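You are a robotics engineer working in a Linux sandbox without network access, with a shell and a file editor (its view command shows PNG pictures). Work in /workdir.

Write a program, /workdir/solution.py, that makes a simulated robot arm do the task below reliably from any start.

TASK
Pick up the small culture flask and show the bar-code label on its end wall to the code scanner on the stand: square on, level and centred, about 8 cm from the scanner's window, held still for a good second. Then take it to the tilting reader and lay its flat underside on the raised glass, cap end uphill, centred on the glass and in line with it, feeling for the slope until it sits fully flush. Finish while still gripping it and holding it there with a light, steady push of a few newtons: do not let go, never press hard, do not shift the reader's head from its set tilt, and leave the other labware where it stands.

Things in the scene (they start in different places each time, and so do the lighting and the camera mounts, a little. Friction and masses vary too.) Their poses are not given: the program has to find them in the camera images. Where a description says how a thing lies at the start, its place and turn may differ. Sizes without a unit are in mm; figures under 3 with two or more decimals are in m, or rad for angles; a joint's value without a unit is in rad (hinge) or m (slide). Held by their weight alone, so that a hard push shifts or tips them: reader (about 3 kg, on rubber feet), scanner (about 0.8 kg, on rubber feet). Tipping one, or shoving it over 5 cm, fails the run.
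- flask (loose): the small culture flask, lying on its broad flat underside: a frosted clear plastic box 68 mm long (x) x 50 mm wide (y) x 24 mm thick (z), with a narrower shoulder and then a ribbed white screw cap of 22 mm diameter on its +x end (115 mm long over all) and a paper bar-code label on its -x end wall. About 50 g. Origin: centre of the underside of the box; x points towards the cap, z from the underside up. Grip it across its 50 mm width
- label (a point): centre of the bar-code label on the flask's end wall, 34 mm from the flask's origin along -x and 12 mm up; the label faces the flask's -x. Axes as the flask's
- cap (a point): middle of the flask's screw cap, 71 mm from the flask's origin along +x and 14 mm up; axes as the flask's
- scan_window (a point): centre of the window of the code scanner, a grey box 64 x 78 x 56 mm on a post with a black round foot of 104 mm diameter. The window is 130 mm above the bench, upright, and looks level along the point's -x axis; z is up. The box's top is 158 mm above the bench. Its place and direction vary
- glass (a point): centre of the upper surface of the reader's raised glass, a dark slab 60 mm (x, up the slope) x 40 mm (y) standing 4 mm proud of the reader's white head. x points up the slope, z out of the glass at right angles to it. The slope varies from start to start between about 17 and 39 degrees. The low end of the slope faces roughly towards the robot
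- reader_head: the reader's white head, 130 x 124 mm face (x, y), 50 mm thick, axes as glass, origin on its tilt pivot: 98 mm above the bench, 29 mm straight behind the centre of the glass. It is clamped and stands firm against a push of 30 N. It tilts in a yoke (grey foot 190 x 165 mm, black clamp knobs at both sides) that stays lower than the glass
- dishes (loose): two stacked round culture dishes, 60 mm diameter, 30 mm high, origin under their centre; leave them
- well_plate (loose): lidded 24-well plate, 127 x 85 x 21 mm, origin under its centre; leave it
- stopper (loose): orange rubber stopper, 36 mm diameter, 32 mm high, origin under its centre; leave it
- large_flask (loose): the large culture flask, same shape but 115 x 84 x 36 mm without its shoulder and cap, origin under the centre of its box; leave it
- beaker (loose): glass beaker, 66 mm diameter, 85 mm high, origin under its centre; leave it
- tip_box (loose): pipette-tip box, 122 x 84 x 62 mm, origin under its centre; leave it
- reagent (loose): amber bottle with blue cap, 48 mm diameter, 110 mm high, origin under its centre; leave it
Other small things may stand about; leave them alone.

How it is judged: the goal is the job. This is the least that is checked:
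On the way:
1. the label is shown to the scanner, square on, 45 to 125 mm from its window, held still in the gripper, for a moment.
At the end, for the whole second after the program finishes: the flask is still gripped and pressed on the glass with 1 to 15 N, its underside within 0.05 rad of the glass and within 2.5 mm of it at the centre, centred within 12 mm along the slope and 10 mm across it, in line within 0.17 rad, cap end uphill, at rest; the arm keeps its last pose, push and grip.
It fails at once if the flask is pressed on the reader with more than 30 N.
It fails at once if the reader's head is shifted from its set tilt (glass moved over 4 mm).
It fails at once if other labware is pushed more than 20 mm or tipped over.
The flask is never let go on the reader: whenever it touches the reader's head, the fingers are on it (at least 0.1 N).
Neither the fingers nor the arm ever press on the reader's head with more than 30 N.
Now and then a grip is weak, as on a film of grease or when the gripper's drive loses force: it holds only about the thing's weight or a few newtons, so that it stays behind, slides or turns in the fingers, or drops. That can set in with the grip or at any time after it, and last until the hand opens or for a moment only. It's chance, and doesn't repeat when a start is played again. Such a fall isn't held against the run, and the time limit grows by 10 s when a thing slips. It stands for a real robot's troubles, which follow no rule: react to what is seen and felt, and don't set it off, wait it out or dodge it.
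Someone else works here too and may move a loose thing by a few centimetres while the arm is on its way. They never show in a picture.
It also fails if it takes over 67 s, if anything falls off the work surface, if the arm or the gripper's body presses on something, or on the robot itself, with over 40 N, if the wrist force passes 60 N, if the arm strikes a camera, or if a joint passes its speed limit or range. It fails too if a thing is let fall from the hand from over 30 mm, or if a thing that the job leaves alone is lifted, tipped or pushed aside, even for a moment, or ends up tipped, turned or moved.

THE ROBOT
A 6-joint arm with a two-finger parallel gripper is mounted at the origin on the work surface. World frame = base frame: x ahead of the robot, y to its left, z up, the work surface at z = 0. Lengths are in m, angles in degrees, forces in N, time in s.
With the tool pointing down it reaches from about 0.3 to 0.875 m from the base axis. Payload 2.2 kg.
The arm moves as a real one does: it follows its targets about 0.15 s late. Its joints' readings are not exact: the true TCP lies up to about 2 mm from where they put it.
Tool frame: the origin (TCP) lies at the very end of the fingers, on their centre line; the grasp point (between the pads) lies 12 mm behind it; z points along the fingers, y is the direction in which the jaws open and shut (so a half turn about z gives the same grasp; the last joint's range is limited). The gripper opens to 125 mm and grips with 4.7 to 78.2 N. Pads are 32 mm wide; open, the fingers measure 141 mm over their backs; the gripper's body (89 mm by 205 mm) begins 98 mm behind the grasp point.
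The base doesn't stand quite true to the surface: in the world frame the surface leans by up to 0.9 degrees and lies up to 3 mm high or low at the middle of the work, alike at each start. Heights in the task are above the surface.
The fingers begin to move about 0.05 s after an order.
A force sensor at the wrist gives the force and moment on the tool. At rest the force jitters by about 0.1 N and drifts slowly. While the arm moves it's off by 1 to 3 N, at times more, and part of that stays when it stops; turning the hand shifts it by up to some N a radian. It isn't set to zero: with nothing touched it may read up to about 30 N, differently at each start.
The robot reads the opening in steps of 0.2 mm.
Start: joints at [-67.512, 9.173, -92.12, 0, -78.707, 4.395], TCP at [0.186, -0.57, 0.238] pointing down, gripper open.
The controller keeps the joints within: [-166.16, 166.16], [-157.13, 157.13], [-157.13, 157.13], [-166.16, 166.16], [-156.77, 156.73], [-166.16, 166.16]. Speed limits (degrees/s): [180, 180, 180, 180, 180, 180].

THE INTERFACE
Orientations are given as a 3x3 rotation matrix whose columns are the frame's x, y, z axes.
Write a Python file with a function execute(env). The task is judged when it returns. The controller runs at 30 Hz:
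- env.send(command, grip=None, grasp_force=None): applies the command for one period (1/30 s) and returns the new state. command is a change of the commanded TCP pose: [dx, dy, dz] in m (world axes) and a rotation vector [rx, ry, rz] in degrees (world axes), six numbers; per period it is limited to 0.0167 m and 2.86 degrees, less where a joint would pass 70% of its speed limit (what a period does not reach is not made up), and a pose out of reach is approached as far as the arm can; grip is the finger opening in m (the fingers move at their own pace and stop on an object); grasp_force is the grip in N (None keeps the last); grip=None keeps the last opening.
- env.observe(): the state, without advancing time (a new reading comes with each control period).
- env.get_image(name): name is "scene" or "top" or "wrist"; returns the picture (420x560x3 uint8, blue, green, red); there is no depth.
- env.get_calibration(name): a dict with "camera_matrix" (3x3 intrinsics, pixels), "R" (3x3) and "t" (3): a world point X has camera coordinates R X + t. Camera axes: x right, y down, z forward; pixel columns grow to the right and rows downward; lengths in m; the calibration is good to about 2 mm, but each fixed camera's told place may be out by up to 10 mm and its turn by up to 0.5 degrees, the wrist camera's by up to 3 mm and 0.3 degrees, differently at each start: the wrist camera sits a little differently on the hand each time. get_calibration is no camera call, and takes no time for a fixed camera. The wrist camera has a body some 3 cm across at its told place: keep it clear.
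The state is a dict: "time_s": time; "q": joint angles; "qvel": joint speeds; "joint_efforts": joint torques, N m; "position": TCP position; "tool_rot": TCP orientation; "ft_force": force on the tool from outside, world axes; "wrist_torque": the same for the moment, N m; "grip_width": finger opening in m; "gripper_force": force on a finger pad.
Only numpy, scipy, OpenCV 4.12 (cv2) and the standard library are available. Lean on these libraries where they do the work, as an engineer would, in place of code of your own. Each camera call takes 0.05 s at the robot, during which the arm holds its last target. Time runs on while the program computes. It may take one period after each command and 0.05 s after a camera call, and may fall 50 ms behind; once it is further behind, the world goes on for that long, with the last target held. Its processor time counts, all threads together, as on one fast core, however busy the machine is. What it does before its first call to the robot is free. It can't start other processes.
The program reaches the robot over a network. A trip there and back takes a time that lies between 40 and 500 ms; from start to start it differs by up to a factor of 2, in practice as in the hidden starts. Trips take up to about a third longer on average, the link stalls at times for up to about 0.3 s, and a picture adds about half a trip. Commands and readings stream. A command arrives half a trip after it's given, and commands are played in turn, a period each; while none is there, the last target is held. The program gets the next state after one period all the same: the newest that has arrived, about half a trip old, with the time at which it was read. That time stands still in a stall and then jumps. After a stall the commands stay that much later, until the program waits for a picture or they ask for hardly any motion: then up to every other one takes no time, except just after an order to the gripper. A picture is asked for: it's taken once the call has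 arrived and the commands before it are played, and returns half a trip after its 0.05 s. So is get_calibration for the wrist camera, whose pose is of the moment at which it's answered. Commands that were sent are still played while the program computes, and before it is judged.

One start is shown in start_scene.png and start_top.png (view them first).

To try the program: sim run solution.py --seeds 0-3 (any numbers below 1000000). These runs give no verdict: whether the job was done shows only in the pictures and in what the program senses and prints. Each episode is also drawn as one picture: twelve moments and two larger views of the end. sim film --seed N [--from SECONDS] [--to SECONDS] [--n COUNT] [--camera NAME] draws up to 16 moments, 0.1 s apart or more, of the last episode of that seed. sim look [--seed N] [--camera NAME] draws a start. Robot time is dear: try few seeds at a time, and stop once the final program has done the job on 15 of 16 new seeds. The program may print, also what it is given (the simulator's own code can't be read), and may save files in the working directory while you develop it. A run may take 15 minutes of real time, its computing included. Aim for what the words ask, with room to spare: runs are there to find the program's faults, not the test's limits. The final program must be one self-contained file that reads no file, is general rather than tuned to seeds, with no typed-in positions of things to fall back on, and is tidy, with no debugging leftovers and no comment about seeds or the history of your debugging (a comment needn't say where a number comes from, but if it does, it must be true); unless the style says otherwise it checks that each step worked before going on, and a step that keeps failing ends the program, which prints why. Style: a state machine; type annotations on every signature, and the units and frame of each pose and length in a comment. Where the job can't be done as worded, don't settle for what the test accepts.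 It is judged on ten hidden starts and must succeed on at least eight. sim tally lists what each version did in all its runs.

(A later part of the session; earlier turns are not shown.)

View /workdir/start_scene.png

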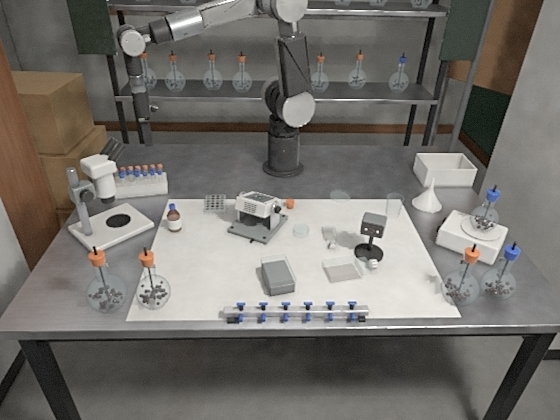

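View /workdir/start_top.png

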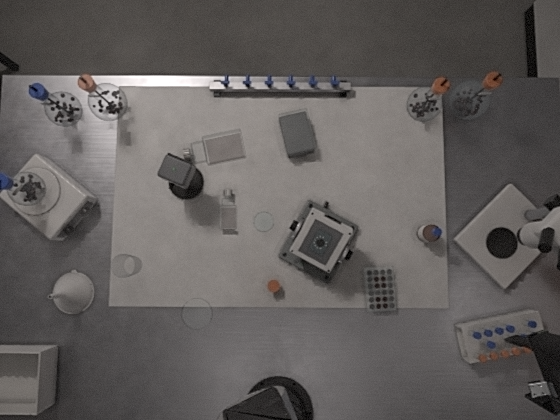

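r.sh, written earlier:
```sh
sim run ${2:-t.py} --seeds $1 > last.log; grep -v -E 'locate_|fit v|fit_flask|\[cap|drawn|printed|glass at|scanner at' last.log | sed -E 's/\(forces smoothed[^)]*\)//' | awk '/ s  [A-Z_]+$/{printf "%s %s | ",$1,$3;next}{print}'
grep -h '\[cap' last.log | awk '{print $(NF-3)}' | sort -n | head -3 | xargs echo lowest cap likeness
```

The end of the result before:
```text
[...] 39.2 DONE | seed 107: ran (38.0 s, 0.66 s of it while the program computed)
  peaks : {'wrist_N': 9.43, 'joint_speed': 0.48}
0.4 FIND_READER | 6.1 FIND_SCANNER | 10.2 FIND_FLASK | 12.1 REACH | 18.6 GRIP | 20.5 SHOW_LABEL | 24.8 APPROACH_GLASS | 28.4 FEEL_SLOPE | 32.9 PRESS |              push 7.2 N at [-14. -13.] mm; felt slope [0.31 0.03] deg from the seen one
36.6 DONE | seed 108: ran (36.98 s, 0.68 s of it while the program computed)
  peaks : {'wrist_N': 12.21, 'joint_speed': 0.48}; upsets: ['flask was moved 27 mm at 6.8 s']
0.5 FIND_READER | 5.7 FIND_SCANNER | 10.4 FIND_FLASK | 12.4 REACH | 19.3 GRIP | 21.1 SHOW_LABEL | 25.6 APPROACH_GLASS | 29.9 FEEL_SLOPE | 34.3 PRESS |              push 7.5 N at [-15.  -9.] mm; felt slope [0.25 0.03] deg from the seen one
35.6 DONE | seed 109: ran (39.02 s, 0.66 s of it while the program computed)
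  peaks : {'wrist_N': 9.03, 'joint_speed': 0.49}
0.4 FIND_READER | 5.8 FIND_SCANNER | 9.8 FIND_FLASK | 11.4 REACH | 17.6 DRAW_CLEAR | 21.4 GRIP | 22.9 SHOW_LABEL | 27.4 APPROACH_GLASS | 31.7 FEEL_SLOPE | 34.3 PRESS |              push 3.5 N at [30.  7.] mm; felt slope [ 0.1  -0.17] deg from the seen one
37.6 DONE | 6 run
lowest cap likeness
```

```bash
cd /workdir; cp last.log f2.log; grep drawn last.log; sim film --seed 109 --from 16 --to 27.5 --n 16 --camera wrist
```

```bash
cd /workdir; python3 -c "
import cv2,glob,numpy as np
fs=[sorted(glob.glob(f'pics/film_*_{s}.png'))[-1] for s in range(104,110)]
o=[cv2.imread(f)[675:,:600] for f in fs]
cv2.imwrite('a.png',np.vstack([np.hstack(o[:3]),np.hstack(o[3:])]))"
```

View /workdir/a.png

```text
seed 104 drawn, picture: /workdir/pics/film_43_104.png
seed 105 drawn, picture: /workdir/pics/film_43_105.png
seed 106 drawn, picture: /workdir/pics/film_43_106.png
seed 107 drawn, picture: /workdir/pics/film_43_107.png
seed 108 drawn, picture: /workdir/pics/film_43_108.png
seed 109 drawn, picture: /workdir/pics/film_43_109.png
picture: /workdir/pics/part_2_109.png
```

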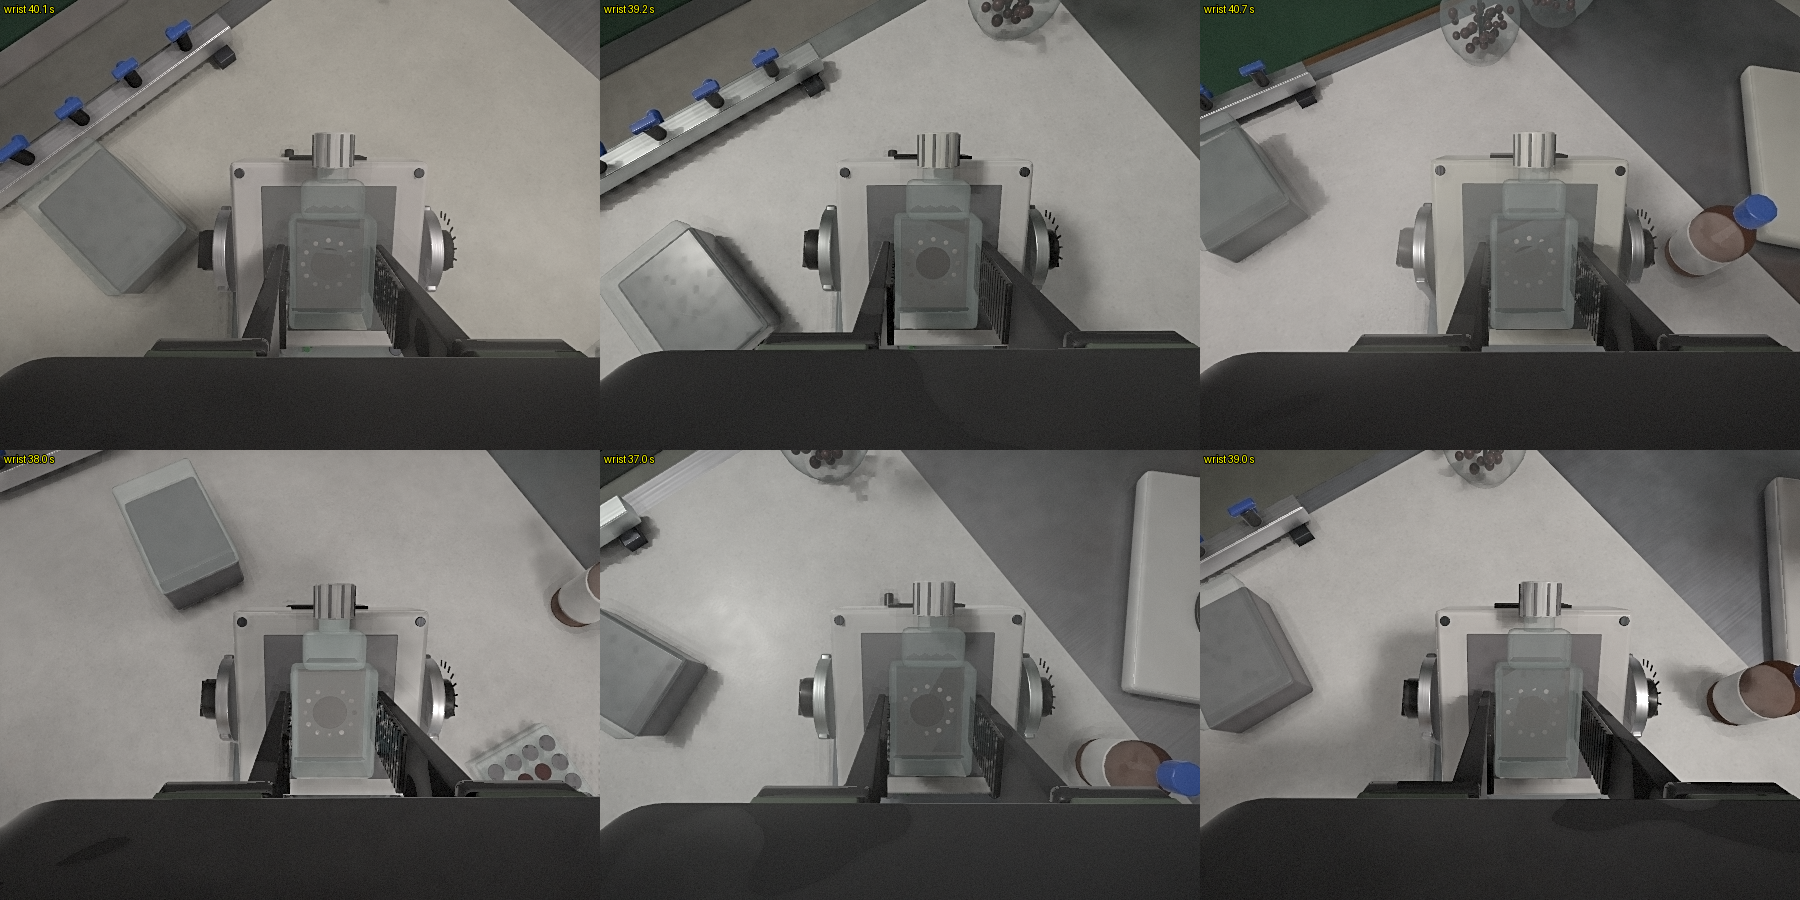

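```bash
cd /workdir; bash r.sh 110-114 solution.py; cp last.log f3.log
```

View /workdir/pics/part_2_109.png

```text
seed 110: ran (43.07 s, 0.9 s of it while the program computed)
  peaks : {'wrist_N': 8.58, 'joint_speed': 0.44}
0.4 FIND_READER | 5.5 FIND_SCANNER | 10.4 FIND_FLASK | 12.2 REACH | 19.1 GRIP | 20.9 SHOW_LABEL | 25.0 APPROACH_GLASS | 29.8 FEEL_SLOPE | 34.8 PRESS |              push 4.7 N at [24.  2.] mm; felt slope [ 0.49 -0.09] deg from the seen one
41.7 DONE | seed 111: ran (38.48 s, 0.97 s of it while the program computed)
  peaks : {'wrist_N': 9.81, 'joint_speed': 0.5}
0.4 FIND_READER | 6.2 FIND_SCANNER | 10.5 FIND_FLASK | 12.4 REACH | 18.7 GRIP | 20.3 SHOW_LABEL | 23.9 APPROACH_GLASS | 27.8 FEEL_SLOPE | 32.7 PRESS |              push 6.2 N at [12. 20.] mm; felt slope [ 0.29 -0.32] deg from the seen one
37.1 DONE | seed 112: ran (40.26 s, 1.0 s of it while the program computed)
  peaks : {'wrist_N': 9.62, 'joint_speed': 0.52}
0.4 FIND_READER | 6.1 FIND_SCANNER | 10.6 FIND_FLASK | 12.5 REACH | 19.7 GRIP | 21.5 SHOW_LABEL | 25.4 APPROACH_GLASS | 29.7 FEEL_SLOPE | 34.5 PRESS |              push 3.5 N at [ 8. 13.] mm; felt slope [ 0.56 -0.74] deg from the seen one
38.9 DONE | seed 113: ran (46.55 s, 0.95 s of it while the program computed)
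  peaks : {'wrist_N': 12.62, 'joint_speed': 0.52}
0.6 FIND_READER | 6.5 FIND_SCANNER | 11.3 FIND_FLASK | 13.7 REACH | 20.6 GRIP |      21.7 s  GRIP failed: the grip went slack
21.7 SET_DOWN | 23.0 GRIP |      24.1 s  GRIP failed: the grip went slack
24.1 SET_DOWN | 25.4 GRIP | 27.4 SHOW_LABEL | 32.5 APPROACH_GLASS | 36.8 FEEL_SLOPE | 40.4 PRESS |              push 3.1 N at [19. 18.] mm; felt slope [ 0.05 -0.26] deg from the seen one
45.1 DONE | seed 114: ran (39.17 s, 0.63 s of it while the program computed)
  peaks : {'wrist_N': 9.45, 'joint_speed': 0.47}
0.4 FIND_READER | 5.6 FIND_SCANNER | 10.1 FIND_FLASK | 12.3 REACH | 19.2 GRIP | 21.1 SHOW_LABEL | 25.6 APPROACH_GLASS | 30.6 FEEL_SLOPE | 34.4 PRESS |              push 7.5 N at [19. 16.] mm; felt slope [ 0.19 -0.11] deg from the seen one
37.8 DONE | 5 run
lowest cap likeness
```

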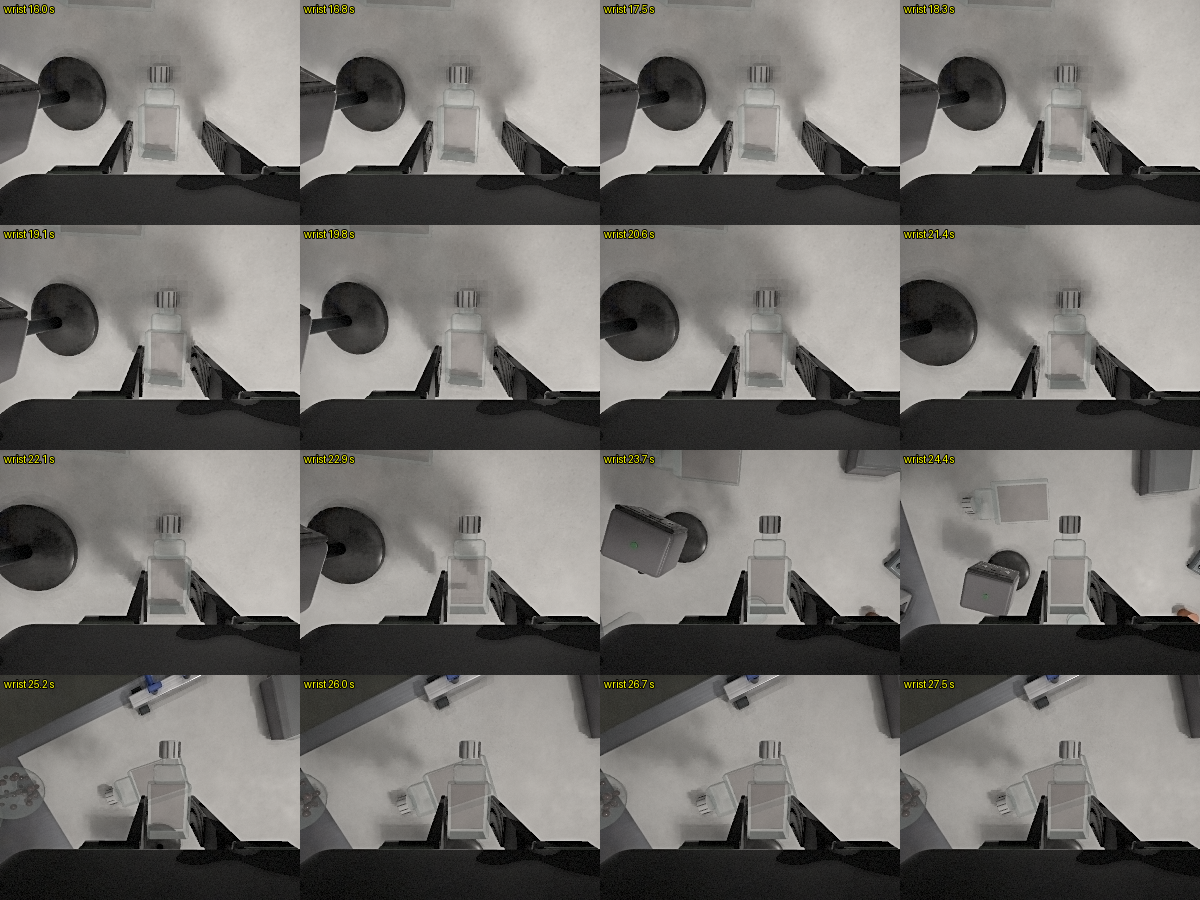

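```bash
cd /workdir; bash r.sh 115-119 solution.py; cp last.log f4.log; sim film --seed 110 --from 23.3 --to 24.9 --n 4 --camera scene; sim tally | tail -4
```

```text
seed 115: ran (33.62 s, 0.92 s of it while the program computed)
  peaks : {'wrist_N': 9.75, 'joint_speed': 0.37}
0.4 FIND_READER | 6.3 FIND_SCANNER | 10.3 FIND_FLASK | 11.9 REACH | 18.2 GRIP | 20.0 SHOW_LABEL | 23.7 APPROACH_GLASS | 27.0 FEEL_SLOPE | 31.0 PRESS |              push 6.5 N at [ 13. -10.] mm; felt slope [-0.28  0.58] deg from the seen one
32.2 DONE | seed 116: ran (39.15 s, 0.88 s of it while the program computed)
  peaks : {'wrist_N': 13.12, 'joint_speed': 0.47}
0.6 FIND_READER | 6.5 FIND_SCANNER | 11.4 FIND_FLASK | 13.7 REACH | 20.6 GRIP | 22.7 SHOW_LABEL | 27.5 APPROACH_GLASS | 31.9 FEEL_SLOPE | 36.1 PRESS |              push 7.8 N at [-11.  25.] mm; felt slope [-0.   -0.38] deg from the seen one
37.7 DONE | seed 117: ran (48.82 s, 0.9 s of it while the program computed)
  peaks : {'wrist_N': 9.82, 'joint_speed': 0.46}; upsets: ['flask was moved 29 mm at 7.4 s']
0.6 FIND_READER | 6.5 FIND_SCANNER | 11.9 FIND_FLASK | 14.6 REACH | 22.2 GRIP | 24.2 SHOW_LABEL | 29.0 APPROACH_GLASS | 33.8 FEEL_SLOPE | 40.0 PRESS |              push 6.9 N at [22.  8.] mm; felt slope [0.27 1.5 ] deg from the seen one
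47.4 DONE | seed 118: ran (44.8 s, 0.97 s of it while the program computed)
  peaks : {'wrist_N': 10.03, 'joint_speed': 0.57}; upsets: ['flask was moved 15 mm at 13.1 s']
0.6 FIND_READER | 6.7 FIND_SCANNER | 11.7 FIND_FLASK | 14.1 REACH | 21.4 GRIP | 23.4 SHOW_LABEL | 28.4 APPROACH_GLASS | 32.9 FEEL_SLOPE | 38.4 PRESS |              push 4.6 N at [ 25. -20.] mm; felt slope [ 0.54 -0.3 ] deg from the seen one
43.4 DONE | seed 119: ran (36.56 s, 1.07 s of it while the program computed)
  peaks : {'wrist_N': 15.18, 'joint_speed': 0.67}; upsets: ['flask was moved 27 mm at 12.4 s']
0.4 FIND_READER | 7.3 FIND_SCANNER | 11.3 FIND_FLASK | 13.2 REACH |      16.6 s  REACH failed: a finger met something on the way down
16.6 FIND_FLASK | 18.3 REACH |      21.2 s  REACH failed: a finger met something on the way down
21.2 FIND_FLASK | 22.9 REACH |      25.8 s  REACH failed: a finger met something on the way down
25.8 FIND_FLASK | 27.5 REACH |      30.6 s  REACH failed: a finger met something on the way down
30.6 FIND_FLASK | 32.2 REACH |      35.2 s  REACH failed: a finger met something on the way down
    Giving up: REACH keeps failing (a finger met something on the way down).
35.2 FAILED | 5 run
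lowest cap likeness
picture: /workdir/pics/part_3_110.png
version 10, ti.py: 3 runs, on seeds 0,3,7; peak wrist force 12 N, highest fall 106 mm, largest shift of a thing to be left alone 0 mm
version 11, solution.py: 4 runs, on seeds 100-103; peak wrist force 12 N, highest fall 0 mm, largest shift of a thing to be left alone 0 mm
version 12, ts.py: 1 runs, on seeds 103; peak wrist force 2 N, highest fall 0 mm, largest shift of a thing to be left alone 0 mm
version 13, solution.py as it stands: 16 runs, on seeds 104-119; peak wrist force 15 N, highest fall 0 mm, largest shift of a thing to be left alone 1 mm
```

```bash
cd /workdir; grep drawn last.log | tail -1; sim film --seed 119 --from 13 --to 21.2 --n 12 --camera wrist; cp $(ls -t pics/film_*_119.png | head -1) a.png
```

View /workdir/a.png

View /workdir/pics/part_3_110.png

```text
seed 119 drawn, picture: /workdir/pics/film_53_119.png
picture: /workdir/pics/part_4_119.png
```

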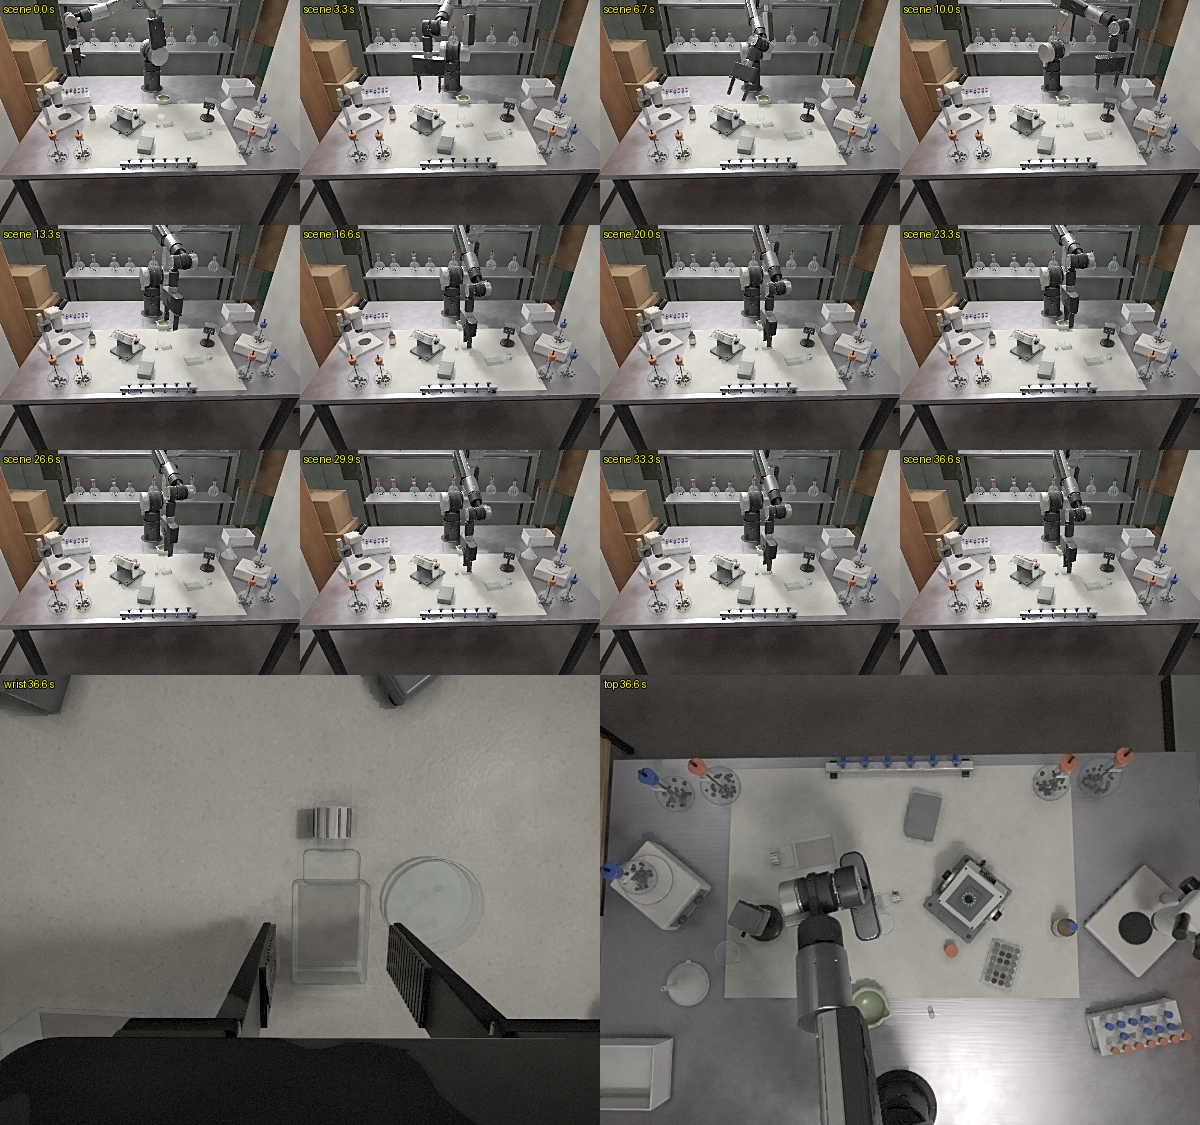

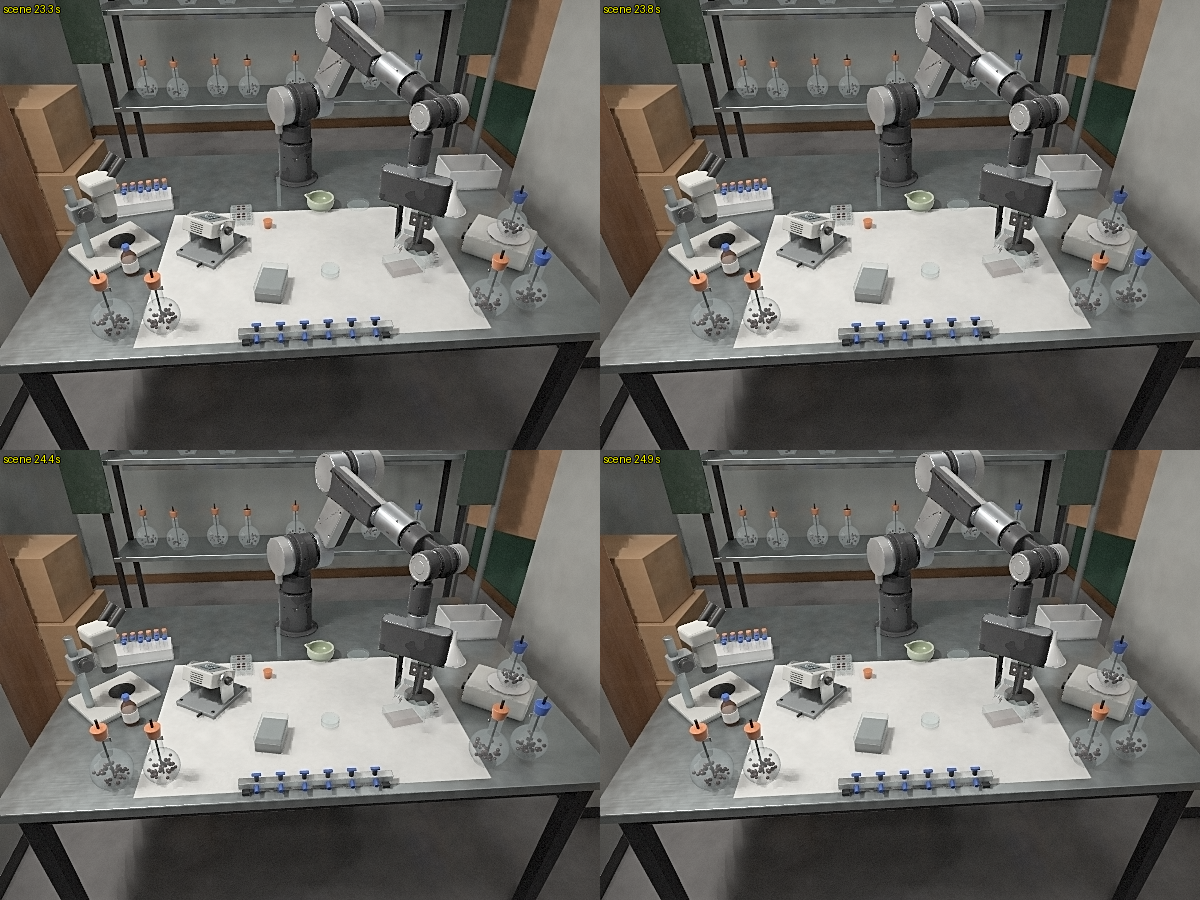

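```bash
cd /workdir; python3 -c "
import cv2,glob,os,numpy as np
fs=[max(glob.glob(f'pics/film_*_{s}.png'),key=os.path.getmtime) for s in range(110,119)]
o=[cv2.imread(f)[675:1050,100:550] for f in fs]
cv2.imwrite('a.png',np.vstack([np.hstack(o[i:i+3]) for i in (0,3,6)]))"; grep -n -i -E 'seed|debug|open\(|pickle|TODO' solution.py; grep -n '^import\|^from' solution.py; sim tally | tail -1
```

View /workdir/a.png

```text
8:from __future__ import annotations
10:from dataclasses import dataclass
11:from enum import Enum, auto
12:from functools import cached_property
13:from typing import Any, Callable, Iterable, Iterator, Sequence
15:import cv2
16:import numpy as np
17:from scipy.optimize import least_squares
18:from scipy.spatial.transform import Rotation
version 13, solution.py as it stands: 16 runs, on seeds 104-119; peak wrist force 15 N, highest fall 0 mm, largest shift of a thing to be left alone 1 mm
```

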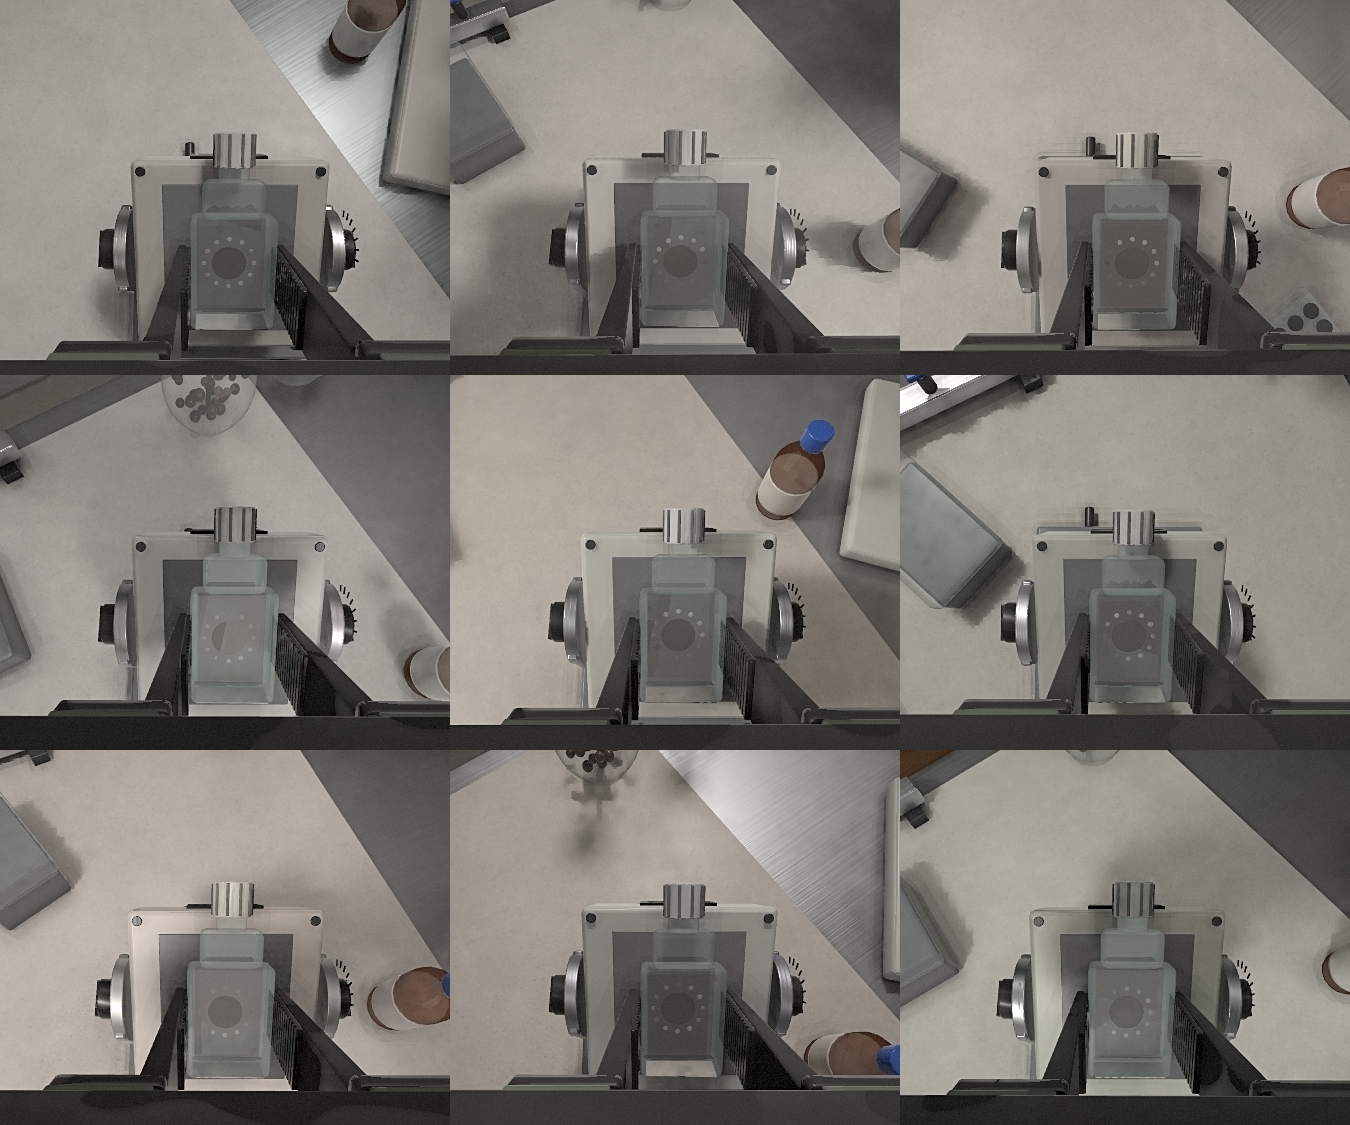

